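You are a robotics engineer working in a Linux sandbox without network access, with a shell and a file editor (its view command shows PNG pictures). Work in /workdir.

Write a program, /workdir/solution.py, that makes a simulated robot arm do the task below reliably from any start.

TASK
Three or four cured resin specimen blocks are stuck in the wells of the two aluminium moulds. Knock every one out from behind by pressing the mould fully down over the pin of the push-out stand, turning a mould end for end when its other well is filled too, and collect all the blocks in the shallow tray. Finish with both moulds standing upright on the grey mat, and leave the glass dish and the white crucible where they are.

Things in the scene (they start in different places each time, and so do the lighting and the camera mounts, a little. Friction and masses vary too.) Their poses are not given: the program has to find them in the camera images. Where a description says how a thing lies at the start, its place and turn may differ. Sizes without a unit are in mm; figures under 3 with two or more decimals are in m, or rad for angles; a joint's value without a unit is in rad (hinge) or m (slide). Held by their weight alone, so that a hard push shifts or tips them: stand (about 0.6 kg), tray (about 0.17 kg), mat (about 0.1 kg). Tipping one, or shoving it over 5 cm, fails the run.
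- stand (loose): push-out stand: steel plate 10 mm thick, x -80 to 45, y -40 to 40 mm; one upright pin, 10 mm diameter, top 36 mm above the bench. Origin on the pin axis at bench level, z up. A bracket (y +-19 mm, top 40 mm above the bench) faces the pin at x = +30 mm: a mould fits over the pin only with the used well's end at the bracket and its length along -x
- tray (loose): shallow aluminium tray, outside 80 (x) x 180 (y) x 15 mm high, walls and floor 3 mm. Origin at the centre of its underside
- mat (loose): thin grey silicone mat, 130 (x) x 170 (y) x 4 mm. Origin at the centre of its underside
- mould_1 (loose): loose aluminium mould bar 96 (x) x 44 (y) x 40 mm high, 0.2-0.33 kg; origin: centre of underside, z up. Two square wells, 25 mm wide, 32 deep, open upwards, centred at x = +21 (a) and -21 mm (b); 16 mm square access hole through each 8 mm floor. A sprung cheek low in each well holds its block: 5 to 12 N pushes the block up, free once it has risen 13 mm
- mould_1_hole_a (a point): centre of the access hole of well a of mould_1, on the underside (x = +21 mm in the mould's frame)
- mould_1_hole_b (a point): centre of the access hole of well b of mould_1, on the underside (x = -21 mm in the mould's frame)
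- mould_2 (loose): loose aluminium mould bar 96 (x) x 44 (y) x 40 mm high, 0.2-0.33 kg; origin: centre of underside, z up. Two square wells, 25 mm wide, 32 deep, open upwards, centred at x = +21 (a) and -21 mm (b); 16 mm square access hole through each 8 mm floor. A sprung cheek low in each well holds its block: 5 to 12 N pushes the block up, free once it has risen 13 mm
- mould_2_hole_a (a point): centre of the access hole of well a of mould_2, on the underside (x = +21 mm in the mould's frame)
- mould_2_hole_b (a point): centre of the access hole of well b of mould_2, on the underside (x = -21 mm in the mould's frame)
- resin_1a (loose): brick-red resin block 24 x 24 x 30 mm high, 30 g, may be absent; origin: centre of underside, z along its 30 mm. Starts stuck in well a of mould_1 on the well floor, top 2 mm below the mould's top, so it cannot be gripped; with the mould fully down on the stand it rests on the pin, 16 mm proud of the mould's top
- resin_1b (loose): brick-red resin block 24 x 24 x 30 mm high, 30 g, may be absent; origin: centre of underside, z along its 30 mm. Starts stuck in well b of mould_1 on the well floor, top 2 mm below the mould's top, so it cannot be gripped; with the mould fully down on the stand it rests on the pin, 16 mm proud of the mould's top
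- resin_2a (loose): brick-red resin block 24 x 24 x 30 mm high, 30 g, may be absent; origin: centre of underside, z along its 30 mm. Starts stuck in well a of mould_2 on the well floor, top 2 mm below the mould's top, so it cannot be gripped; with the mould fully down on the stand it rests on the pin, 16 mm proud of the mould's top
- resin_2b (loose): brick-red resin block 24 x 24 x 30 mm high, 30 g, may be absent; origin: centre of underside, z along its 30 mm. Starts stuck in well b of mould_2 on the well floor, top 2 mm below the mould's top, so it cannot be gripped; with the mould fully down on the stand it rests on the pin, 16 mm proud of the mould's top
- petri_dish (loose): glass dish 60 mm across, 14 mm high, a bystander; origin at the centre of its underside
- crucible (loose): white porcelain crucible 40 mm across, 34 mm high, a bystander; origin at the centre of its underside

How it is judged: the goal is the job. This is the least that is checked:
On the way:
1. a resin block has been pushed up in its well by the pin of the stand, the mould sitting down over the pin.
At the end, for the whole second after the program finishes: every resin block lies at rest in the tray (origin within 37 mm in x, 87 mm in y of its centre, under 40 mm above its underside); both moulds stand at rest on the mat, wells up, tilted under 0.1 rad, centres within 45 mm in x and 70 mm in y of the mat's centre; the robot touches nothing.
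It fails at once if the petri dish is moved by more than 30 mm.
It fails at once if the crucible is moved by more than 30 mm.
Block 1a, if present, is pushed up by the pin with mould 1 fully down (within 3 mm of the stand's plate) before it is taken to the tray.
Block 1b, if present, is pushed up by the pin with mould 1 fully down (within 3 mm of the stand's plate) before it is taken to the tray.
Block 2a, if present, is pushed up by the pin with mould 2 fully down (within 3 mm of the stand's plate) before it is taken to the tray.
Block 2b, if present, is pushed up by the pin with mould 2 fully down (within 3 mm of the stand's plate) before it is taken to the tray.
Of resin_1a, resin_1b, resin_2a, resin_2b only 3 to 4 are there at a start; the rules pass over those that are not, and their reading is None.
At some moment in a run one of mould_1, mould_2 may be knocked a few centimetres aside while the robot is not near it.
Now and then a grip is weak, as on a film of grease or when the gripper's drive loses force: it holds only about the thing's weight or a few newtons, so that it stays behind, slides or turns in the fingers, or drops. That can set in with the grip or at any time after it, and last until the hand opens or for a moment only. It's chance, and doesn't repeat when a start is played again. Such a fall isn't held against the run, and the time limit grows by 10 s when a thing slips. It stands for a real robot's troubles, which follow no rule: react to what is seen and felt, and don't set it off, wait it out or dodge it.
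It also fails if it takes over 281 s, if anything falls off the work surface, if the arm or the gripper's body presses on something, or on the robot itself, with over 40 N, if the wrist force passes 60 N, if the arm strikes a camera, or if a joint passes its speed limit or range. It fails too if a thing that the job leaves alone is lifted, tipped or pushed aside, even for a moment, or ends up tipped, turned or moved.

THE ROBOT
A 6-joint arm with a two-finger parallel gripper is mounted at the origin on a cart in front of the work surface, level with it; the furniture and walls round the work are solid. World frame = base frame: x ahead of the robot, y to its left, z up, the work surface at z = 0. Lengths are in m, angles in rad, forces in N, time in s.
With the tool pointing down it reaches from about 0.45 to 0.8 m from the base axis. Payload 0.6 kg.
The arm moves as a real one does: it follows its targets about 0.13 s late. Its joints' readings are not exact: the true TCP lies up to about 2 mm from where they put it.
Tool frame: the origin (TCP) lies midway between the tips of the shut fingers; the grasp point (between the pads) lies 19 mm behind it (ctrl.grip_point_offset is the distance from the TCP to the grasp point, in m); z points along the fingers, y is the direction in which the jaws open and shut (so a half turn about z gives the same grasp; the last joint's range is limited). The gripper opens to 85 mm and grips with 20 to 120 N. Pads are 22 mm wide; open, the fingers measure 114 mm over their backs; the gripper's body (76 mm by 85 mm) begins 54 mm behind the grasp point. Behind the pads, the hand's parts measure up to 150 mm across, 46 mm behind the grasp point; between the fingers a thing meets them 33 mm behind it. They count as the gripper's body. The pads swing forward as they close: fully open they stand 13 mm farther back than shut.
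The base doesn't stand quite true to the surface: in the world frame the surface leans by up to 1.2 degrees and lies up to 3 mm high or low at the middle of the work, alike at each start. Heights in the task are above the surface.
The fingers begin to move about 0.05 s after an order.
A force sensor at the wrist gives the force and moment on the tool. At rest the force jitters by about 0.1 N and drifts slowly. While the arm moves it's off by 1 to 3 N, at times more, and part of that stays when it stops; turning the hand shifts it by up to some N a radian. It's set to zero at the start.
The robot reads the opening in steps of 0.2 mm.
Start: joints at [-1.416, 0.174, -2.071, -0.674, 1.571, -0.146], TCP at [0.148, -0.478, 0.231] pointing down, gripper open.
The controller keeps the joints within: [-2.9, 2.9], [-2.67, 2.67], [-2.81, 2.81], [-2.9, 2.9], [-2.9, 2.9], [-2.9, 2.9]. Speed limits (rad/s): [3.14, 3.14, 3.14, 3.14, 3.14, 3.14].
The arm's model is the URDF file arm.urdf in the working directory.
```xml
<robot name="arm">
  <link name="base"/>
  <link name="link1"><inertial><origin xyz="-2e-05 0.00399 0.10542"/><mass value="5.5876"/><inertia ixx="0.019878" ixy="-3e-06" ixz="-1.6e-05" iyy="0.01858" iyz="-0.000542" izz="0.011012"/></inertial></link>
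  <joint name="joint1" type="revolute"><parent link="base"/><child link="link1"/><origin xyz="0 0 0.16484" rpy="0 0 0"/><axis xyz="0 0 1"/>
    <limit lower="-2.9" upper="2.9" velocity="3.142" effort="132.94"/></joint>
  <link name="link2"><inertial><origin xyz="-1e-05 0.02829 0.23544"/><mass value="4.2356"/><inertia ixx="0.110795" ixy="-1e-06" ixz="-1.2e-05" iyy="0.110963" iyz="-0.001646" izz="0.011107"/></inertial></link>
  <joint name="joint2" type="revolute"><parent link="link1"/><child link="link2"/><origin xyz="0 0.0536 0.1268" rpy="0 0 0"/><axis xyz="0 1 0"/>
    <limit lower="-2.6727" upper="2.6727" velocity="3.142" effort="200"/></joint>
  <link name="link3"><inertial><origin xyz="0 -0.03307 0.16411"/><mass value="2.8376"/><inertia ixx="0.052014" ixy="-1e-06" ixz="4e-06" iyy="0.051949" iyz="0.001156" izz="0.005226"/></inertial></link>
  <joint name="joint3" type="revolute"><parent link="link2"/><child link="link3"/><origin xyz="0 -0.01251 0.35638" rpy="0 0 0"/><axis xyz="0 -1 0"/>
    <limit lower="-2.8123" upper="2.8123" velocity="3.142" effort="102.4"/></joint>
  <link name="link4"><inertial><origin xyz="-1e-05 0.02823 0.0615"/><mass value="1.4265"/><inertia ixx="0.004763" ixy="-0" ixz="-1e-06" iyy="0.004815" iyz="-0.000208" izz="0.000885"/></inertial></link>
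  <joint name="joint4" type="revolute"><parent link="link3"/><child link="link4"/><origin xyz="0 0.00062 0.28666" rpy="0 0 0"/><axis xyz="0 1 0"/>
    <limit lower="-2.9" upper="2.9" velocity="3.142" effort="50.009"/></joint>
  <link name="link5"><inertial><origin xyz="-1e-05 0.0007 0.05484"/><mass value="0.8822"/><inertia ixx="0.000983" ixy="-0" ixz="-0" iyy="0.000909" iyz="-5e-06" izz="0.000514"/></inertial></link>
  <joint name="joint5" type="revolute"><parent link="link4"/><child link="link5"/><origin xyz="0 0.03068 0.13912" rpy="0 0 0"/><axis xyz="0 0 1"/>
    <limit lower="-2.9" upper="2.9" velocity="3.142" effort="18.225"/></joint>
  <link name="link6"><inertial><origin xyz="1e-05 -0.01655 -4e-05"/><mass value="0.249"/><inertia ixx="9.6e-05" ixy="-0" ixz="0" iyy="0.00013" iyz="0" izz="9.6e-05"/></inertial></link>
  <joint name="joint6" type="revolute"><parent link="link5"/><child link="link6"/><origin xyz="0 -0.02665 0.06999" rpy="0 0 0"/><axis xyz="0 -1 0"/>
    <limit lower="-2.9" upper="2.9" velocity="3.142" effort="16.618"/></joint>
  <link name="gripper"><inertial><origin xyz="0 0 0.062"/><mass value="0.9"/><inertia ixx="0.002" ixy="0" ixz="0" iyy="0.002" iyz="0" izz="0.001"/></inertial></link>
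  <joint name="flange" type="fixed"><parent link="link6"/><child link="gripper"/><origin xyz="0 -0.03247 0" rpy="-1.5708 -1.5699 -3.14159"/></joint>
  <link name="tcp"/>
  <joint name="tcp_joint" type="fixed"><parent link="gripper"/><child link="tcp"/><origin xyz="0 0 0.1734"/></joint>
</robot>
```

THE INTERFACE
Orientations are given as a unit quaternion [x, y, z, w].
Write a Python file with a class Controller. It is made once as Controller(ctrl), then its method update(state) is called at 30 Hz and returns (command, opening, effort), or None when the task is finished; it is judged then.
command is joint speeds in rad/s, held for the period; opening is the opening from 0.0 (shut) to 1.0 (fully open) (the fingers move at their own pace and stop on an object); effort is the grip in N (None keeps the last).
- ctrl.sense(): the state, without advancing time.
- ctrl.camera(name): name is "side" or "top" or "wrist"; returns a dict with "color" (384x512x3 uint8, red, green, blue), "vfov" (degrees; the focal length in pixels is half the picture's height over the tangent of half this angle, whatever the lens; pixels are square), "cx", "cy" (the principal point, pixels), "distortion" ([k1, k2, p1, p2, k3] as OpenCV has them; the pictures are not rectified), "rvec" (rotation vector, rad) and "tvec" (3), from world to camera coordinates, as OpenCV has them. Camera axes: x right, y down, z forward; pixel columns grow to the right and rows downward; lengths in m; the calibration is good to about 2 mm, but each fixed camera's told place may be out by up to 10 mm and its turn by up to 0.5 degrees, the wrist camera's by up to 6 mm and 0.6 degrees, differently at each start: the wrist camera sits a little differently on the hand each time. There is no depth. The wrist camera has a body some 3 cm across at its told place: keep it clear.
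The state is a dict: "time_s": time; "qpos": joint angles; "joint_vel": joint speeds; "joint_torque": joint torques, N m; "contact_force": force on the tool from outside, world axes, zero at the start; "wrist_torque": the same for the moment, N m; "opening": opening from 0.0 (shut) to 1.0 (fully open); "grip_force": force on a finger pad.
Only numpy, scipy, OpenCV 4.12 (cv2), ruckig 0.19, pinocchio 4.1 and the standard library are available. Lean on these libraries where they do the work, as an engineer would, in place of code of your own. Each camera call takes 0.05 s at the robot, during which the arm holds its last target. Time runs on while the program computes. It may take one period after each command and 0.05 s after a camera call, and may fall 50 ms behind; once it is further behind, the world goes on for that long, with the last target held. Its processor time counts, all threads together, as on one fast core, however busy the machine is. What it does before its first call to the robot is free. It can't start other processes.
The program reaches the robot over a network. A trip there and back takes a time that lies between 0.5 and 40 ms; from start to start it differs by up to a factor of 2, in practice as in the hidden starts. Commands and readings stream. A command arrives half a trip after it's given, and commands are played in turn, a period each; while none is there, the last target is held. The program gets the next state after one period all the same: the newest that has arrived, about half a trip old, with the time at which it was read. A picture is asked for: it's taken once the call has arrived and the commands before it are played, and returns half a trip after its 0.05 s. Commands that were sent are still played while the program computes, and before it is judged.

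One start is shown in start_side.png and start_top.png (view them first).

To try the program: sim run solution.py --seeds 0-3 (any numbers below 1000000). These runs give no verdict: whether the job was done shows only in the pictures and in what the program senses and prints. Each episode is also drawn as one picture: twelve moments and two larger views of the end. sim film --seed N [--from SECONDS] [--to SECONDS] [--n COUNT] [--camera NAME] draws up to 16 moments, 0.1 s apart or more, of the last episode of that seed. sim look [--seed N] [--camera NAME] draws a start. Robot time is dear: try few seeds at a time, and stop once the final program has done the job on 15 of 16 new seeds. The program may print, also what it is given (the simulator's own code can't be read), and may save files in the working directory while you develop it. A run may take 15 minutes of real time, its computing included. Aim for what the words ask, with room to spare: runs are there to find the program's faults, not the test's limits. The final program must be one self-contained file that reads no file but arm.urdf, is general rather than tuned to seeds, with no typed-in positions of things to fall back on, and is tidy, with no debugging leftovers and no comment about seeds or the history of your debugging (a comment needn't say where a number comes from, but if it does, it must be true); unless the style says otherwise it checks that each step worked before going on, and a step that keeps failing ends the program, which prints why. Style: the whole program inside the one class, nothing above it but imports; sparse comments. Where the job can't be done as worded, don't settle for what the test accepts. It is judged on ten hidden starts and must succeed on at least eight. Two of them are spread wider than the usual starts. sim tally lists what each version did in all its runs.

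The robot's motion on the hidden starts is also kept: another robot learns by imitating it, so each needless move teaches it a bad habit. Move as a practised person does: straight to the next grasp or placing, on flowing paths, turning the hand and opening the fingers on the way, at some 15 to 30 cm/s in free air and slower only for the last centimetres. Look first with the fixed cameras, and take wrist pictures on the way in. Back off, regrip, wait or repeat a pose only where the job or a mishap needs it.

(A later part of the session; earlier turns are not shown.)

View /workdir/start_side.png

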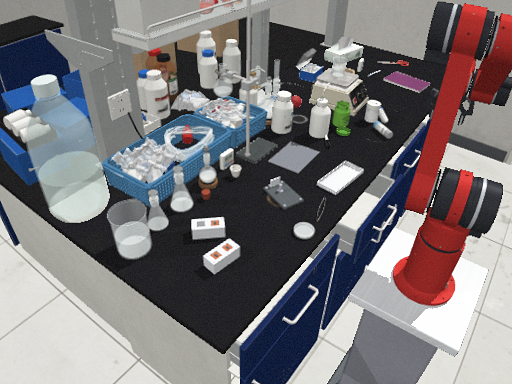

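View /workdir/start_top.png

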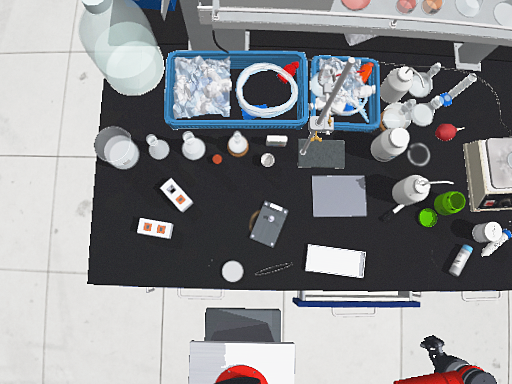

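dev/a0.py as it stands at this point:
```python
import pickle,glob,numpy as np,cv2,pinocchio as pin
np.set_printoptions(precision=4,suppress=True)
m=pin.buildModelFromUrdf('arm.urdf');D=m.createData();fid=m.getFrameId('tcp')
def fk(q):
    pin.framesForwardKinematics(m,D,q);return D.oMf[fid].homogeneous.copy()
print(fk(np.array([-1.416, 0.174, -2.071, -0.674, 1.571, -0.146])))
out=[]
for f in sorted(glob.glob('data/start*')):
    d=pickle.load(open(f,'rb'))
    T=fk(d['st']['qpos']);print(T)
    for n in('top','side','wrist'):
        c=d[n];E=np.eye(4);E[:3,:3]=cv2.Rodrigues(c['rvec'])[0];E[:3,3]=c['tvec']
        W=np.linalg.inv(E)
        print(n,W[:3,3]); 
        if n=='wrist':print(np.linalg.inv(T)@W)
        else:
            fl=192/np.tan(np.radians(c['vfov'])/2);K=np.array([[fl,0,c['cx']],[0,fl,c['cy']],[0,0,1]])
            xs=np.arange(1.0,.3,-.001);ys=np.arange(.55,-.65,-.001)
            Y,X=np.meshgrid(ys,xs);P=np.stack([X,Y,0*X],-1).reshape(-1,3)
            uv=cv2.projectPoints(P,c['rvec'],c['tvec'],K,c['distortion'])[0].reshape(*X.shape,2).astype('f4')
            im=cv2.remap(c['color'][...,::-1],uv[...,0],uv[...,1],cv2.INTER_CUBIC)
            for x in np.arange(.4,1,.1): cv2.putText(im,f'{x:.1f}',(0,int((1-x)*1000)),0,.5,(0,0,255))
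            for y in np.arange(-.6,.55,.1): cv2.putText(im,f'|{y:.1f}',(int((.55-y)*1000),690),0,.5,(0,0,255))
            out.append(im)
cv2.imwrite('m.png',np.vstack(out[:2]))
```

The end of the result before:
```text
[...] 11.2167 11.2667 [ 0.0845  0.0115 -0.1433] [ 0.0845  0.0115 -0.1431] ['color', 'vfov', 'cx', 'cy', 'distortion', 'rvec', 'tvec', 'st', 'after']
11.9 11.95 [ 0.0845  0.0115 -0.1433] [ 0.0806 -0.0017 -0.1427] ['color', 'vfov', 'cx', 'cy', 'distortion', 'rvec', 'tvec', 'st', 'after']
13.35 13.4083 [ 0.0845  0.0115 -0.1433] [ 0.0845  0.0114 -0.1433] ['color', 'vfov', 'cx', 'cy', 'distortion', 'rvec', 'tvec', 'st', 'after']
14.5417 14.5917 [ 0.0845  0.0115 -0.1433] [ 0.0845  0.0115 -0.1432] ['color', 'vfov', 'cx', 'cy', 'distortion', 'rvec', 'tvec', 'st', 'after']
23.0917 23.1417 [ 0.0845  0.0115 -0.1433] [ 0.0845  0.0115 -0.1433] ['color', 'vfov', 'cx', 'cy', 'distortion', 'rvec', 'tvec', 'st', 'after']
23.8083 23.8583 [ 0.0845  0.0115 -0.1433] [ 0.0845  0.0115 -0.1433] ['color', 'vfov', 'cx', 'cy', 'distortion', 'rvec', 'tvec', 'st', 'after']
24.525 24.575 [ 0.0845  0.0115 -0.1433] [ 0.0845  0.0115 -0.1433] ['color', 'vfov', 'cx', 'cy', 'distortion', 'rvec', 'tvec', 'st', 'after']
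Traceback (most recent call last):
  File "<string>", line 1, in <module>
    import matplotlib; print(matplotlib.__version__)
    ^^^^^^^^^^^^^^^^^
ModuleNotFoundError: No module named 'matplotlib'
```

```bash
cd /workdir; cat > dev/a2.py <<'E'
exec(open('dev/a1.py').read().split('for i,s')[0])
for s in l[:14]: print(round(s['time_s'],3),s['qpos'],s['qc'],s['joint_torque'].round(1))
for s in l[252:272]: print(round(s['time_s'],3),round(s['opening']*85,1),s['grip_force'],s['contact_force'])
# lag model
t=np.array([s['time_s'] for s in l]);Q=np.array([s['qpos'] for s in l]);C=np.array([s['qc'] for s in l])
for j in (0,1,2,3,5):
    ix=np.arange(30,len(l));A=np.c_[np.stack([C[ix-k,j] for k in range(1,12)],1),np.ones(len(ix))]
    w=np.linalg.lstsq(A,Q[ix,j],rcond=None)[0];print(j,w.round(3),np.std(A@w-Q[ix,j]))
c=P[4]['color'][...,::-1]
cv2.imwrite('m.png',np.hstack([cv2.resize(c[110:330,170:350],None,fx=4,fy=4,interpolation=cv2.INTER_CUBIC),cv2.resize(P[14]['color'][:220,150:330,::-1],None,fx=4,fy=4,interpolation=cv2.INTER_CUBIC)]))
E
python dev/a2.py
```

View /workdir/m.png

```text
0.0 [-1.4163  0.1737 -2.0801 -0.6685  1.5708 -0.1462] [-1.4163  0.1715 -2.0966 -0.6973  1.5708 -0.1462] [  0.1 -24.1  15.9  -4.7   0.   -0. ]
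0.033 [-1.4163  0.1737 -2.0801 -0.6686  1.5708 -0.1462] [-1.4163  0.1715 -2.0966 -0.6973  1.5708 -0.1462] [  0.1 -24.5  14.9  -5.2   0.   -0. ]
0.067 [-1.4164  0.1738 -2.0807 -0.6703  1.5708 -0.1462] [-1.4163  0.1715 -2.0966 -0.6973  1.5708 -0.1462] [  0.1 -25.6  12.   -7.6  -0.    0. ]
0.1 [-1.4165  0.1733 -2.0839 -0.6779  1.5707 -0.1462] [-1.4163  0.1715 -2.0966 -0.6973  1.5708 -0.1462] [  0.1 -25.1  14.4  -5.7   0.   -0. ]
0.133 [-1.4163  0.1724 -2.0873 -0.686   1.5708 -0.1462] [-1.4163  0.1715 -2.0966 -0.6973  1.5708 -0.1462] [  0.1 -23.6  16.   -4.9   0.   -0. ]
0.167 [-1.4162  0.1719 -2.0892 -0.6916  1.5708 -0.1462] [-1.4162  0.1715 -2.0967 -0.6974  1.5708 -0.1464] [  0.1 -23.3  15.8  -5.    0.   -0. ]
0.2 [-1.4163  0.1716 -2.0901 -0.6949  1.5708 -0.1462] [-1.4156  0.1716 -2.0978 -0.6986  1.5708 -0.1475] [  0.1 -23.4  15.3  -5.2   0.    0. ]
0.233 [-1.4164  0.1715 -2.0903 -0.697   1.5707 -0.1462] [-1.414   0.1719 -2.1006 -0.7017  1.5708 -0.1505] [  0.3 -23.6  14.9  -5.4   0.   -0. ]
0.267 [-1.4163  0.1714 -2.0902 -0.6986  1.5708 -0.1462] [-1.4108  0.1722 -2.1057 -0.7071  1.5708 -0.1551] [  1.3 -23.7  14.6  -5.5   0.1  -0.2]
0.3 [-1.4163  0.1714 -2.0903 -0.7002  1.5707 -0.1466] [-1.4055  0.1718 -2.1131 -0.7141  1.5708 -0.1594] [  2.2 -23.2  13.8  -5.7   0.1  -0.3]
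0.333 [-1.4159  0.1714 -2.091  -0.7026  1.5706 -0.1483] [-1.3981  0.1703 -2.1225 -0.722   1.5708 -0.1621] [  3.5 -22.3  12.8  -5.7   0.1  -0.3]
0.367 [-1.4146  0.1713 -2.093  -0.7063  1.5705 -0.151 ] [-1.3885  0.1675 -2.1335 -0.7302  1.5708 -0.1624] [  4.6 -22.7  12.   -5.6   0.1  -0.2]
0.4 [-1.4117  0.1712 -2.0969 -0.7114  1.5705 -0.154 ] [-1.3766  0.1636 -2.146  -0.7388  1.5708 -0.1606] [  5.1 -24.4  11.5  -5.5   0.1  -0.2]
0.433 [-1.4072  0.171  -2.1029 -0.7174  1.5705 -0.1568] [-1.3624  0.1586 -2.1599 -0.7477  1.5708 -0.1563] [  5.7 -25.7  11.4  -5.4   0.1  -0.1]
8.917 85.1 0.0 [ 0.1442  0.18   -0.2169]
9.0 85.1 0.0 [ 0.0923  0.3438 -0.1374]
9.033 83.6 0.0 [ 0.0111  0.3362 -0.4516]
9.067 79.5 2.6286475360393524 [-3.7476  0.1621  4.3756]
9.1 75.1 0.01551582827232778 [-0.1863  0.3006  0.048 ]
9.133 70.5 0.4122558329254389 [-0.2176 -0.1322  0.3523]
9.167 65.9 0.43252794072031975 [-0.4448 -0.9026  0.5657]
9.2 61.1 0.3146424237638712 [-0.3485 -0.1207  0.2072]
9.233 56.3 0.3186602611094713 [-0.3108 -0.1429  0.3794]
9.267 51.4 0.3537044394761324 [-0.3508 -0.4871  0.3661]
9.3 46.2 0.3451908007264137 [-0.2576 -0.5411  0.322 ]
9.333 42.9 42.88009464740753 [ 2.2093 -0.2487  0.8886]
9.367 42.9 42.7556437253952 [1.5474 1.6035 0.2076]
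9.4 42.9 42.963239550590515 [0.8766 0.4954 1.5396]
9.433 42.9 43.341713547706604 [-0.6313  0.8887  2.3966]
9.467 42.9 43.04731249809265 [0.2392 0.5435 0.0129]
9.5 42.9 43.20556819438934 [0.2356 0.338  1.25  ]
9.533 42.9 43.23802292346954 [-0.3018  0.2469  1.4176]
9.567 42.9 43.22734236717224 [-0.2844  0.4342  1.5501]
9.6 42.9 43.22424352169037 [-0.2084  0.1866  1.4177]
0 [ -3.488  13.628 -19.661  13.821  -9.744  22.614 -33.891  22.818   0.504  -9.187   3.584   0.   ] 0.0030950295430383014
1 [-0.429  1.416 -1.214  0.312  1.038 -0.002 -0.771  1.584 -1.467  0.624 -0.09  -0.001] 0.001553250484252102
2 [ 0.354 -1.713  4.693 -7.015  7.598 -3.39  -1.249  3.266 -1.699 -0.218  0.372  0.008] 0.002147359082962403
3 [ 0.158 -0.276  0.595  0.069  0.354 -0.037 -0.252  0.613 -0.633  0.59  -0.181 -0.004] 0.0013945349758829719
5 [-0.103  0.382 -0.011  0.346  0.067  0.446 -0.612  0.526  0.133 -0.38   0.205  0.001] 0.0019568430940585476
```

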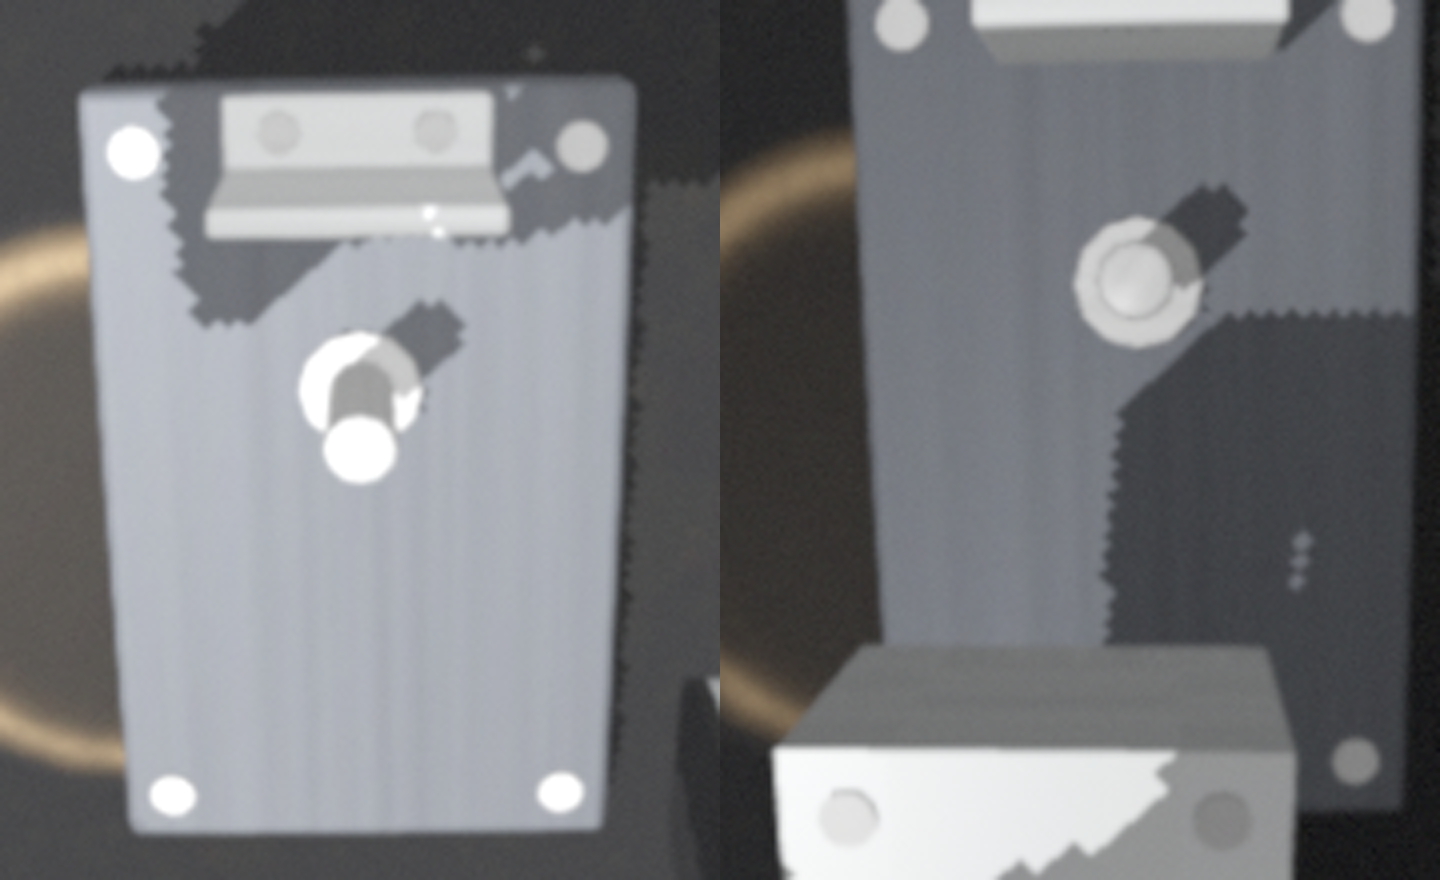

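```bash
cd /workdir; cat > dev/a3.py <<'E'
exec(open('dev/a1.py').read().split('for i,s')[0])
from scipy.optimize import least_squares
c=P[4];f=192/np.tan(np.radians(c['vfov'])/2);K=np.array([[f,0,c['cx']],[0,f,c['cy']],[0,0,1]])
px=lambda a:(np.array(a,float)+.5)/4-.5+[170,110]
img=px([[79,93],[637,88],[603,829],[131,832],[360,450],[205,239],[511,235],[360,391]])
obj=np.array([[45,40,10],[45,-40,10],[-80,-40,10],[-80,40,10],[0,0,36],[30,19,40],[30,-19,40],[0,0,10]])/1e3
ok,r,t=cv2.solvePnP(obj,img,K,c['distortion'],flags=cv2.SOLVEPNP_SQPNP);r,t=cv2.solvePnPRefineLM(obj,img,K,c['distortion'],r,t)
print(cv2.projectPoints(obj,r,t,K,c['distortion'])[0][:,0]-img,t.T)
R=cv2.Rodrigues(r)[0];o=-R.T@t[:,0]
def back(p,z):
    u=cv2.undistortPoints(px([p])[None],K,c['distortion'])[0,0];d=R.T@np.r_[u,1];return (o+d*(z/1e3-o[2])/d[2])*1e3
for n,p,z in[('s',(133,153),10.3),('s',(582,146),10.3),('s',(173,796),10.3),('s',(561,792),10.3),('sedge',(107,153),10.3),('sedge',(160,153),10.3),('collar',(299,391),10.2),('collar',(421,391),10.2),('collar',(360,331),10.2),('br',(206,209),40),('br',(510,206),40),('foot',(222,96),13),('foot',(493,93),13)]:print(n,back(p,z))
E
python dev/a3.py
```

```text
[[ 0.043  -0.0652]
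 [-0.0513 -0.5653]
 [-0.1192  0.4702]
 [-0.1286  0.3559]
 [ 0.1034 -0.2425]
 [ 0.7212  0.4944]
 [-0.8166  0.6624]
 [ 0.234  -1.1577]] [[0.003  0.0039 0.2407]]
s [36.137  32.5968 10.3   ]
s [ 36.3735 -32.3014  10.3   ]
s [-72.2117  32.2584  10.3   ]
s [-71.8637 -32.6029  10.3   ]
sedge [36.2026 36.3937 10.3   ]
sedge [36.0713 28.6632 10.3   ]
collar [-0.5776  9.3677 10.2   ]
collar [-0.7642 -9.063  10.2   ]
collar [ 8.8017  0.0394 10.2   ]
br [34.1477 19.0751 40.    ]
br [ 34.0874 -19.2244  40.    ]
foot [44.5749 19.1102 13.    ]
foot [ 44.5194 -19.1427  13.    ]
```

```bash
cd /workdir; cat > solution.py <<'E'
import itertools
from types import SimpleNamespace

import cv2
import numpy as np
import pinocchio as pin
import ruckig


class Controller:
    """Presses the resin blocks out of both moulds, collects them and parks the moulds.

    One Kalman filter holds the poses of the things, the bench surface and the camera mounts; it is
    fed by fitting edge models to pictures. The job is a generator that yields once per period.
    The "hand" frame sits at the TCP with z up the fingers and x towards the wrist camera.
    """

    class Mishap(Exception):
        """A step did not work."""

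    DT = 1 / 30
    MOULDS = ("mould A", "mould B")
    BODIES = ("top", "side", "wrist", "surface", "stand", "tray", "mat", "block") + MOULDS
    MOULD = np.array([0.096, 0.044, 0.040])
    WELL = 0.021
    PLATE, BRACKET, MAT, TRAY_FLOOR = 0.010, 0.040, 0.004, 0.003
    BLOCK, BLOCK_HEIGHT = 0.024, 0.030
    STROKE = 0.085
    MOULD_GRIP, BLOCK_GRIP = 0.013, 0.016  # TCP above the underside of the gripped thing
    CARRY = 0.065  # underside of a carried thing above the bench
    WRIST_RANGE = 2.85
    MAX_TRIES = 4

    # Standard deviations of a pose (x, y, z, roll, pitch, yaw) before it is seen again.
    RESTING = (0.015, 0.015, 0.0004, 0.003, 0.003, 0.15)
    PLACED = (0.003, 0.003, 0.0004, 0.003, 0.003, 0.04)
    ANYHOW = (0.015, 0.015, 0.01, 0.2, 0.2, 0.15)
    GRIPPED = (0.003, 0.0005, 0.003, 0.005, 0.04, 0.005)
    SLIPPED = (0.01, 0.0005, 0.01, 0.005, 0.3, 0.005)

    def __init__(self, ctrl):
        cv2.setNumThreads(1)
        self.ctrl = ctrl
        self.arm = pin.buildModelFromUrdf("arm.urdf")
        self.arm_data = self.arm.createData()
        self.tcp = self.arm.getFrameId("tcp")
        self.flip = self.pose(roll=np.pi)
        self.build_models()
        self.lenses = {}
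        self.body = {name: self.pose() for name in self.BODIES}
        self.cov = np.zeros((6 * len(self.BODIES),) * 2)
        for name in ("top", "side"):
            self.reset(name, self.pose(), [0.006] * 3 + [0.006] * 3)
        self.reset("wrist", self.pose(), [0.004] * 3 + [0.007] * 3)
        self.reset("surface", self.pose(), (0, 0, 0.008, 0.012, 0.012, 0))
        self.filled = {}
        self.held = None
        self.held_width = 0.0
        self.opening, self.effort = 1.0, 40.0
        self.target = None
        self.script = self.job()

    def update(self, state):
        self.state = state
        try:
            if self.held and self.width() < self.held_width - 0.004:
                self.script.throw(self.Mishap(f"{self.let_go()} slipped out of the fingers"))
            else:
                next(self.script)
        except StopIteration:
            return None
        return self.servo(), self.opening, self.effort
E
cat > dev/vision_part.py <<'E'

    # ---- geometry

    @staticmethod
    def pose(x=0.0, y=0.0, z=0.0, yaw=0.0, pitch=0.0, roll=0.0):
        return pin.SE3(pin.rpy.rpyToMatrix(roll, pitch, yaw), np.array([x, y, z], float))

    @staticmethod
    def apply(pose, points):
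        return np.asarray(points) @ pose.rotation.T + pose.translation

    @staticmethod
    def yaw(pose):
        return np.arctan2(pose.rotation[1, 0], pose.rotation[0, 0])

    @staticmethod
    def wrap(angle):
        return (angle + np.pi) % (2 * np.pi) - np.pi

    @staticmethod
    def tilt(pose):
        return np.arccos(min(1.0, pose.rotation[2, 2]))

    def forward(self, q):
        pin.framesForwardKinematics(self.arm, self.arm_data, q)
        return self.arm_data.oMf[self.tcp].copy()

    def hand(self):
        return self.forward(self.state["qpos"]) * self.flip

    def width(self):
        return self.state["opening"] * self.STROKE

    def world(self, name, hand=None):
        if name == self.held:
            return (self.hand() if hand is None else hand) * self.body[name]
        return self.body["surface"] * self.body[name]

    # ---- edge models: rows of point, face normal, direction to the darker side, outline-only flag

    @staticmethod
    def face_edges(centre, half, axis, sign, outline_only, inward=False, spacing=0.005):
        unit, rows = np.eye(3), []
        for across, side in itertools.product({0, 1, 2} - {axis}, (-1, 1)):
            along = 3 - axis - across
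            middle = centre + sign * half[axis] * unit[axis] + side * half[across] * unit[across]
            reach = half[along] - 0.003
            for t in np.linspace(-reach, reach, int(np.clip(2 * reach / spacing, 4, 14))):
                darker = (-side if inward else side) * unit[across]
                rows.append([*(middle + t * unit[along]), *(sign * unit[axis]), *darker, outline_only])
        return rows

    def box_edges(self, size, x=0.0, sides=True, outline_only=False):
        half = np.array(size) / 2
        centre = np.array([x, 0, half[2]])
        rows = self.face_edges(centre, half, 2, 1, outline_only)
        for axis, sign in itertools.product((0, 1), (-1, 1)) if sides else ():
            rows += self.face_edges(centre, half, axis, sign, True)
        return rows

    @staticmethod
    def disc_edges(x, y, z, radius, count):
        turns = (np.arange(count) + 0.5) * 2 * np.pi / count
        return [[x + radius * c, y + radius * s, z, 0, 0, 1, c, s, 0, 0]
                for c, s in zip(np.cos(turns), np.sin(turns))]

    def build_models(self):
        def model(rows, height, details=(), channel="blue", cell=0.003):
            coarse = np.array(rows)
            outline = coarse[coarse[:, 5] == 1][::2]
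            return SimpleNamespace(coarse=coarse, fine=np.array([*rows, *details]), outline=outline,
                                   height=height, channel=channel, cell=cell)

        mould = self.box_edges(self.MOULD)
        for x in (-self.WELL, self.WELL):
            mould += self.face_edges(np.array([x, 0, 0.04]), (0.0125, 0.0125, 0), 2, 1, False, inward=True)
        marks = self.disc_edges(0, 0, self.PLATE, 0.009, 12)
        for x, y in itertools.product((0.037, -0.072), (-0.032, 0.032)):
            marks += self.disc_edges(x, y, self.PLATE + 0.0003, 0.0035, 8)
        plate = self.box_edges((0.125, 0.08, self.PLATE), x=-0.0175, sides=False)
        self.models = {name: model(mould, 0.04) for name in self.MOULDS}
        self.models["stand"] = model(plate, self.PLATE, marks)
        self.models["tray"] = model(self.box_edges((0.08, 0.18, 0.015), outline_only=True), 0.015)
        self.models["mat"] = model(self.box_edges((0.13, 0.17, self.MAT), sides=False), self.MAT)
        self.block_shapes = [model(self.box_edges(size, outline_only=True), size[2], channel="red", cell=0.002)
                             for size in ((0.024, 0.024, 0.03), (0.03, 0.024, 0.024))]

    # ---- pictures

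    def snap(self, camera):
        raw = self.ctrl.camera(camera)
        told = pin.SE3(cv2.Rodrigues(np.asarray(raw["rvec"], float))[0], np.asarray(raw["tvec"], float)).inverse()
        if camera not in self.lenses:
            rows, columns = raw["color"].shape[:2]
            focal = rows / 2 / np.tan(np.radians(raw["vfov"]) / 2)
            matrix = np.array([[focal, 0, raw["cx"]], [0, focal, raw["cy"]], [0, 0, 1]])
            maps = cv2.initUndistortRectifyMap(matrix, np.asarray(raw["distortion"], float), None, matrix,
                                               (columns, rows), cv2.CV_32FC1)
            self.lenses[camera] = SimpleNamespace(matrix=matrix, maps=maps, to_hand=told.inverse() * self.hand())
        lens = self.lenses[camera]
        colour = cv2.remap(raw["color"], *lens.maps, cv2.INTER_CUBIC).astype(np.float32)
        red, green, blue = cv2.split(cv2.GaussianBlur(colour, (3, 3), 0.6))
        redness = (red - green) / (red + green + 20)
        return SimpleNamespace(camera=camera, told=told, matrix=lens.matrix, width=self.width(), colour=colour,
                               hand=told * lens.to_hand if camera == "wrist" else self.hand(),
                               blue=blue, red=500 * np.clip(redness, 0, 0.3),
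                               resin=((redness > 0.13) & (redness < 0.45) & (red > 60)).astype(np.uint8))

    def eye(self, picture):
        return picture.told * self.body[picture.camera]

    @staticmethod
    def pixels(picture, points):
        image = points @ picture.matrix.T
        return image[:, :2] / np.maximum(image[:, 2:], 1e-3)

    def project(self, picture, points):
        return self.pixels(picture, self.apply(self.eye(picture).inverse(), points))

    @staticmethod
    def sample(image, where, outside=0):
        where = np.asarray(where, np.float32)
        values = cv2.remap(image.astype(np.float32, copy=False), where.reshape(len(where), -1, 2), None,
                           cv2.INTER_LINEAR, borderValue=outside)
        return values.reshape(where.shape[:-1])

    def hidden(self, picture, name, points):
        """Which world points lie behind the hand or behind a mould other than `name`."""
        gap = picture.width / 2
        boxes = [(picture.hand, (-0.05, -0.078, 0.05), (0.05, 0.078, 0.4))]
        for side in (-1, 1):
            for near, far in (((-0.014, gap + 0.001, -0.001), (0.014, gap + 0.018, 0.05)),
                              ((-0.022, gap + 0.002, 0.035), (0.022, 0.075, 0.06))):
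                boxes.append((picture.hand, np.multiply(near, (1, side, 1)), np.multiply(far, (1, side, 1))))
        boxes += [(self.world(mould, picture.hand), (-0.051, -0.025, -0.002), (0.051, 0.025, 0.043))
                  for mould in self.filled if mould != name]
        eye, covered = self.eye(picture).translation, np.zeros(len(points), bool)
        for frame, near, far in boxes:
            start = self.apply(frame.inverse(), eye)
            ray = self.apply(frame.inverse(), points) - start + 1e-9
            a, b = (near - start) / ray, (far - start) / ray
            enter, leave = np.minimum(a, b).max(1), np.maximum(a, b).min(1)
            covered |= (enter < leave) & (enter < 1) & (leave > 0)
        return covered

    def search(self, picture, model, centre, reach, lift, turns, count):
        """The likeliest level poses of a model near `centre`, from the outline of its top."""
        cell, outline = model.cell, model.outline
        margin = int(np.linalg.norm(outline[:, :2], axis=1).max() / cell) + 2
        inner = 2 * (np.broadcast_to(reach, 2) / cell).astype(int) + 1
        corner = np.asarray(centre[:2]) - (inner // 2 + margin) * cell
        plane = self.eye(picture).inverse() * self.body["surface"] * self.pose(*corner, lift + model.height)
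        homography = picture.matrix @ np.c_[plane.rotation[:, :2] * cell / 2, plane.translation]
        size = tuple(int(n) for n in 2 * (inner + 2 * margin))
        image = cv2.pyrDown(cv2.warpPerspective(getattr(picture, model.channel), homography, size,
                                                flags=cv2.INTER_LINEAR | cv2.WARP_INVERSE_MAP,
                                                borderMode=cv2.BORDER_REPLICATE))
        image = cv2.GaussianBlur(image, (5, 5), 0.7)
        dx, dy = (cv2.Sobel(image, cv2.CV_32F, *order, scale=-1 / 8) for order in ((1, 0), (0, 1)))
        strength = cv2.magnitude(dx, dy) + 8
        dx, dy = dx / strength, dy / strength
        best, best_turn = np.full(inner[::-1], -np.inf, np.float32), np.zeros(inner[::-1], np.float32)
        for turn in turns:
            c, s = float(np.cos(turn)), float(np.sin(turn))
            slopes = {(1, 0): c * dx + s * dy, (0, 1): c * dy - s * dx}
            slopes.update({(-a, -b): -slope for (a, b), slope in slopes.items()})
            offsets = np.rint(outline[:, :2] @ [[c, s], [-s, c]] / cell).astype(int) + margin
            score = np.zeros_like(best)
            for (i, j), darker in zip(offsets, outline[:, 6:8]):
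                score += slopes[tuple(darker)][j:j + inner[1], i:i + inner[0]]
            best_turn[score > best] = turn
            np.maximum(best, score, out=best)
        found = []
        for _ in range(count):
            i, j = cv2.minMaxLoc(best)[3]
            found.append(self.pose(*(corner + (np.array([i, j]) + margin) * cell), lift, float(best_turn[j, i])))
            cv2.circle(best, (i, j), 5, -1e9, -1)
        return found

    def fit(self, picture, name, model, guess, spread, anchor=None):
        """Pulls a pose (in camera coordinates) onto the picture's edges, under a prior about `anchor`."""
        anchor = guess if anchor is None else anchor
        close = picture.camera == "wrist"
        rows = model.fine if close else model.coarse
        image, focal, prior = getattr(picture, model.channel), picture.matrix[0, 0], np.linalg.inv(spread)
        view = guess.inverse().translation - rows[:, :3]
        view /= np.linalg.norm(view, axis=1, keepdims=True)
        facing, beyond = (view * rows[:, 3:6]).sum(1), (view * rows[:, 6:9]).sum(1)
        rows = rows[(facing > 0.05) & ((rows[:, 9] == 0) | (beyond < 0.02))]
        points = self.apply(guess, rows[:, :3])
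        shown = np.all(np.abs(self.pixels(picture, points) - picture.matrix[:2, 2]) < (244, 180), axis=1)
        rows = rows[shown & ~self.hidden(picture, name, self.apply(self.eye(picture), points))]
        result = SimpleNamespace(pose=guess, quality=0.0, info=np.zeros((6, 6)), count=len(rows))
        if len(rows) < 16:
            return result
        pose = guess
        for window in (7, 5, 3, 3, 2) if close else (3, 2, 2):
            points = self.apply(pose, rows[:, :3])
            where = self.pixels(picture, points)
            along = self.pixels(picture, self.apply(pose, rows[:, :3] + 1e-3 * np.cross(rows[:, 3:6], rows[:, 6:9])))
            normal = (along - where) @ [[0, 1], [-1, 0]]
            normal /= np.linalg.norm(normal, axis=1, keepdims=True) + 1e-9
            steps = np.arange(-window - 1, window + 1.1, 0.5)
            profile = self.sample(image, where[:, None] + steps[:, None] * normal[:, None])
            fall, steps = profile[:, :-2] - profile[:, 2:], steps[1:-1]
            peak = 1 + np.argmax((fall * np.exp(-0.5 * (steps / window) ** 2))[:, 1:-1], axis=1)
            before, top, after = (fall[np.arange(len(rows)), peak + k] for k in (-1, 0, 1))
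            error = steps[peak] + np.clip(0.25 * (after - before) / np.maximum(2 * top - before - after, 1e-3), -1, 1)
            pull = np.c_[normal, -(normal * points[:, :2]).sum(1) / points[:, 2]] * focal / points[:, 2:]
            jacobian = np.c_[pull, np.cross(points, pull)]
            trust = np.clip((top - 2) / 8, 0, 1) * min(1, 25 / len(rows)) / 0.5 ** 2
            offset, step = pin.log6(pose * anchor.inverse()).vector, np.zeros(6)
            for scale in (window, window / 2, window / 4):
                weight = trust / (1 + ((error - jacobian @ step) / scale) ** 2) ** 2
                result.info = jacobian.T * weight @ jacobian
                step = np.linalg.solve(result.info + prior, jacobian.T * weight @ error - prior @ offset)
            pose = pin.exp6(step) * pose
        agrees = (top > 3) & (np.abs(error - jacobian @ step) < 1)
        lengthwise = np.abs(rows[:, 7]) > 0.7
        result.pose = pose
        result.quality = min(agrees[part].sum() / max(part.sum(), 8) for part in (lengthwise, ~lengthwise))
        result.rows, result.agrees, result.error = rows, agrees, error - jacobian @ step  # DEV
        return result

    # ---- the filter

    def span(self, name):
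        start = 6 * self.BODIES.index(name)
        return slice(start, start + 6)

    def reset(self, name, pose, sigmas):
        span = self.span(name)
        self.body[name] = pose
        self.cov[span, :] = self.cov[:, span] = 0
        self.loosen(name, sigmas)

    def loosen(self, name, sigmas):
        self.cov[self.span(name), self.span(name)] += np.diag(np.square(sigmas))

    def expect(self, picture, name):
        """A thing's pose in the camera, its Jacobian on the filter's state, and its covariance."""
        seen = self.eye(picture).inverse() * self.world(name, picture.hand)
        jacobian = np.zeros((6, len(self.cov)))
        jacobian[:, self.span(picture.camera)] = -np.eye(6)
        jacobian[:, self.span(name)] = seen.action
        if name != self.held:
            jacobian[:, self.span("surface")] = (seen * self.body[name].inverse()).action
        noise = seen.action @ np.diag(np.square([0.0003] * 3 + [0.004] * 3)) @ seen.action.T
        if picture.camera != "wrist":
            noise += np.diag(np.square([0.001, 0.001, 0.03, 0, 0, 0]))
        return seen, jacobian, jacobian @ self.cov @ jacobian.T + noise

    def absorb(self, picture, name, guess=None):
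        """Fits a thing near its expected pose and, if the fit is good and plausible, learns from it."""
        seen, jacobian, spread = self.expect(picture, name)
        fit = self.fit(picture, name, self.models[name], seen if guess is None else guess, spread, seen)
        offset, prior = pin.log6(fit.pose * seen.inverse()).vector, np.linalg.inv(spread)
        self.note(picture, name, fit, offset @ prior @ offset)  # DEV
        if fit.quality < 0.6 or offset @ prior @ offset > 25:
            return False
        gain = self.cov @ jacobian.T @ prior
        self.cov -= gain @ (spread - np.linalg.inv(fit.info + prior)) @ gain.T
        self.cov = (self.cov + self.cov.T) / 2
        for body, change in zip(self.BODIES, (gain @ offset).reshape(-1, 6)):
            self.body[body] = self.body[body] * pin.exp6(change)
        return True

    def best_fit(self, picture, name, guesses, sigmas):
        """The best of several guessed poses, each fitted by itself: (quality, pose in its parent's frame)."""
        parent = self.eye(picture).inverse() * (picture.hand if name == self.held else self.body["surface"])
        best = (0.0, guesses[0])
        for guess in guesses:
            seen = parent * guess
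            sigma = np.hypot(sigmas, (0, 0, 0.003, 0.01, 0.01, 0))
            fit = self.fit(picture, name, self.models[name], seen, seen.action * sigma ** 2 @ seen.action.T)
            best = max(best, (fit.quality, parent.inverse() * fit.pose), key=lambda pair: pair[0])
        return best
E
cat > dev/t_top.py <<'E'
import pickle,glob,numpy as np,cv2,time,sys
exec(open('solution.py').read().replace('self.script = self.job()','')+open('dev/vision_part.py').read())
d=pickle.load(open(sorted(glob.glob('data/start*'))[0],'rb'))
class C:
    def camera(s,n): return s.d
out=[]
for f in sorted(glob.glob('looks/top*')):
    c=C();c.d=dict(d['top'],color=cv2.imread(f)[...,::-1].copy());k=Controller(c);k.state=d['st'];k.note=lambda *a:0
    t=time.process_time();p=k.snap('top');im=p.colour[...,::-1].clip(0,255).astype('u1').copy();msg=''
    for name,n in(('mould A',4),('stand',3),('tray',3),('mat',3)):
        m=k.models[name]
        G=k.search(p,m,(.55,0),(.25,.55),0,np.radians(np.arange(0,360 if 0 else 180,5)),n)
        R=[k.best_fit(p,name,[g],k.RESTING) for g in G]
        msg+=name+' '+' '.join(f'{q:.2f}' for q,_ in R)+' | '
        for q,T in R[:2 if n==4 else 1]:
            for u in k.project(p,k.apply(T,m.outline[:,:3])):im[int(round(u[1])),int(round(u[0]))]=(0,0,255)
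    print(f,msg,round(time.process_time()-t,2));out.append(im[105:305,80:460])
cv2.imwrite('m.png',np.vstack([np.hstack(out[i:i+4]) for i in range(0,32,4)]))
E
python dev/t_top.py
```

```text
looks/top_10.png mould A 0.96 0.89 0.40 0.46 | stand 0.96 0.50 0.50 | tray 1.00 0.46 0.46 | mat 1.00 0.50 0.46 |  0.17
looks/top_11.png mould A 0.66 0.89 0.51 0.40 | stand 0.89 0.50 0.54 | tray 0.80 0.00 0.00 | mat 0.89 0.50 0.32 |  0.16
looks/top_12.png mould A 1.00 0.84 0.43 0.48 | stand 0.89 0.50 0.50 | tray 1.00 0.46 0.00 | mat 1.00 0.43 0.39 |  0.16
looks/top_13.png mould A 0.72 0.78 0.36 0.34 | stand 0.93 0.50 0.54 | tray 0.57 0.00 0.30 | mat 0.75 0.14 0.36 |  0.14
looks/top_14.png mould A 0.77 0.70 0.25 0.47 | stand 0.93 0.50 0.57 | tray 0.21 0.28 0.00 | mat 0.86 0.25 0.36 |  0.16
looks/top_15.png mould A 0.95 0.80 0.41 0.52 | stand 1.00 0.54 0.54 | tray 0.68 0.00 0.06 | mat 0.82 0.21 0.32 |  0.14
looks/top_16.png mould A 0.70 0.72 0.37 0.39 | stand 0.96 0.54 0.50 | tray 1.00 0.30 0.00 | mat 1.00 0.32 0.54 |  0.15
looks/top_17.png mould A 0.60 0.60 0.32 0.33 | stand 0.86 0.79 0.54 | tray 0.93 0.00 0.00 | mat 1.00 0.21 0.32 |  0.15
looks/top_18.png mould A 0.89 0.65 0.47 0.48 | stand 0.93 0.54 0.57 | tray 1.00 0.00 0.28 | mat 1.00 0.43 0.36 |  0.15
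looks/top_19.png mould A 1.00 0.88 0.54 0.56 | stand 0.86 0.50 0.50 | tray 0.96 0.32 0.25 | mat 1.00 0.25 0.25 |  0.15
looks/top_20.png mould A 0.81 0.82 0.51 0.22 | stand 0.96 0.54 0.57 | tray 1.00 0.41 0.60 | mat 1.00 0.36 0.36 |  0.14
looks/top_21.png mould A 0.84 0.82 0.49 0.33 | stand 1.00 0.50 0.54 | tray 0.90 0.25 0.00 | mat 1.00 0.39 0.50 |  0.15
looks/top_22.png mould A 0.81 0.81 0.49 0.35 | stand 0.96 0.50 0.50 | tray 1.00 0.32 0.43 | mat 1.00 0.29 0.61 |  0.13
looks/top_23.png mould A 0.84 0.96 0.49 0.51 | stand 0.89 0.54 0.57 | tray 1.00 0.21 0.29 | mat 1.00 0.32 0.21 |  0.14
looks/top_24.png mould A 0.75 0.88 0.30 0.47 | stand 1.00 0.57 0.50 | tray 0.94 0.28 0.00 | mat 1.00 0.36 0.54 |  0.14
looks/top_25.png mould A 0.78 0.61 0.43 0.46 | stand 0.96 0.57 0.46 | tray 0.93 0.52 0.52 | mat 1.00 0.54 0.36 |  0.14
looks/top_26.png mould A 1.00 0.98 0.44 0.53 | stand 0.96 0.50 0.50 | tray 0.98 0.29 0.32 | mat 0.89 0.14 0.29 |  0.15
looks/top_27.png mould A 0.58 0.95 0.62 0.41 | stand 0.96 0.54 0.50 | tray 0.93 0.25 0.50 | mat 1.00 0.46 0.50 |  0.16
looks/top_28.png mould A 0.67 0.70 0.34 0.32 | stand 0.96 0.57 0.54 | tray 0.86 0.30 0.28 | mat 0.96 0.32 0.32 |  0.14
looks/top_29.png mould A 0.98 0.72 0.53 0.52 | stand 0.89 0.96 0.54 | tray 1.00 0.28 0.28 | mat 1.00 0.32 0.29 |  0.15
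looks/top_30.png mould A 0.76 0.72 0.47 0.36 | stand 0.86 0.54 0.46 | tray 1.00 0.41 0.36 | mat 1.00 0.50 0.57 |  0.16
looks/top_31.png mould A 0.88 0.65 0.49 0.39 | stand 1.00 0.54 0.50 | tray 1.00 0.32 0.29 | mat 1.00 0.29 0.29 |  0.16
looks/top_32.png mould A 0.66 0.93 0.37 0.29 | stand 1.00 0.50 0.50 | tray 0.98 0.50 0.46 | mat 1.00 0.32 0.32 |  0.14
looks/top_33.png mould A 0.74 0.92 0.42 0.49 | stand 1.00 0.54 0.50 | tray 0.93 0.00 0.00 | mat 1.00 0.25 0.36 |  0.14
looks/top_34.png mould A 0.81 0.96 0.49 0.43 | stand 0.96 0.54 0.50 | tray 1.00 0.00 0.28 | mat 1.00 0.32 0.32 |  0.15
looks/top_35.png mould A 0.88 0.78 0.46 0.46 | stand 1.00 0.54 0.36 | tray 0.71 0.25 0.00 | mat 1.00 0.25 0.21 |  0.15
looks/top_36.png mould A 0.96 0.76 0.41 0.52 | stand 0.93 0.50 0.50 | tray 0.92 0.00 0.46 | mat 1.00 0.39 0.39 |  0.15
looks/top_37.png mould A 0.81 0.68 0.35 0.42 | stand 0.96 0.50 0.57 | tray 1.00 0.30 0.30 | mat 1.00 0.18 0.43 |  0.17
looks/top_38.png mould A 0.84 0.60 0.35 0.44 | stand 0.96 0.50 0.46 | tray 0.36 0.30 0.30 | mat 0.89 0.25 0.36 |  0.16
looks/top_39.png mould A 0.78 0.70 0.43 0.43 | stand 0.93 0.50 0.50 | tray 1.00 0.00 0.00 | mat 1.00 0.25 0.32 |  0.16
looks/top_40.png mould A 0.81 0.76 0.41 0.41 | stand 1.00 0.54 0.50 | tray 0.00 0.00 0.00 | mat 0.82 0.54 0.32 |  0.14
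looks/top_41.png mould A 0.77 0.76 0.44 0.45 | stand 0.93 0.50 0.43 | tray 0.96 0.00 0.28 | mat 0.96 0.36 0.32 |  0.17
```

View /workdir/m.png

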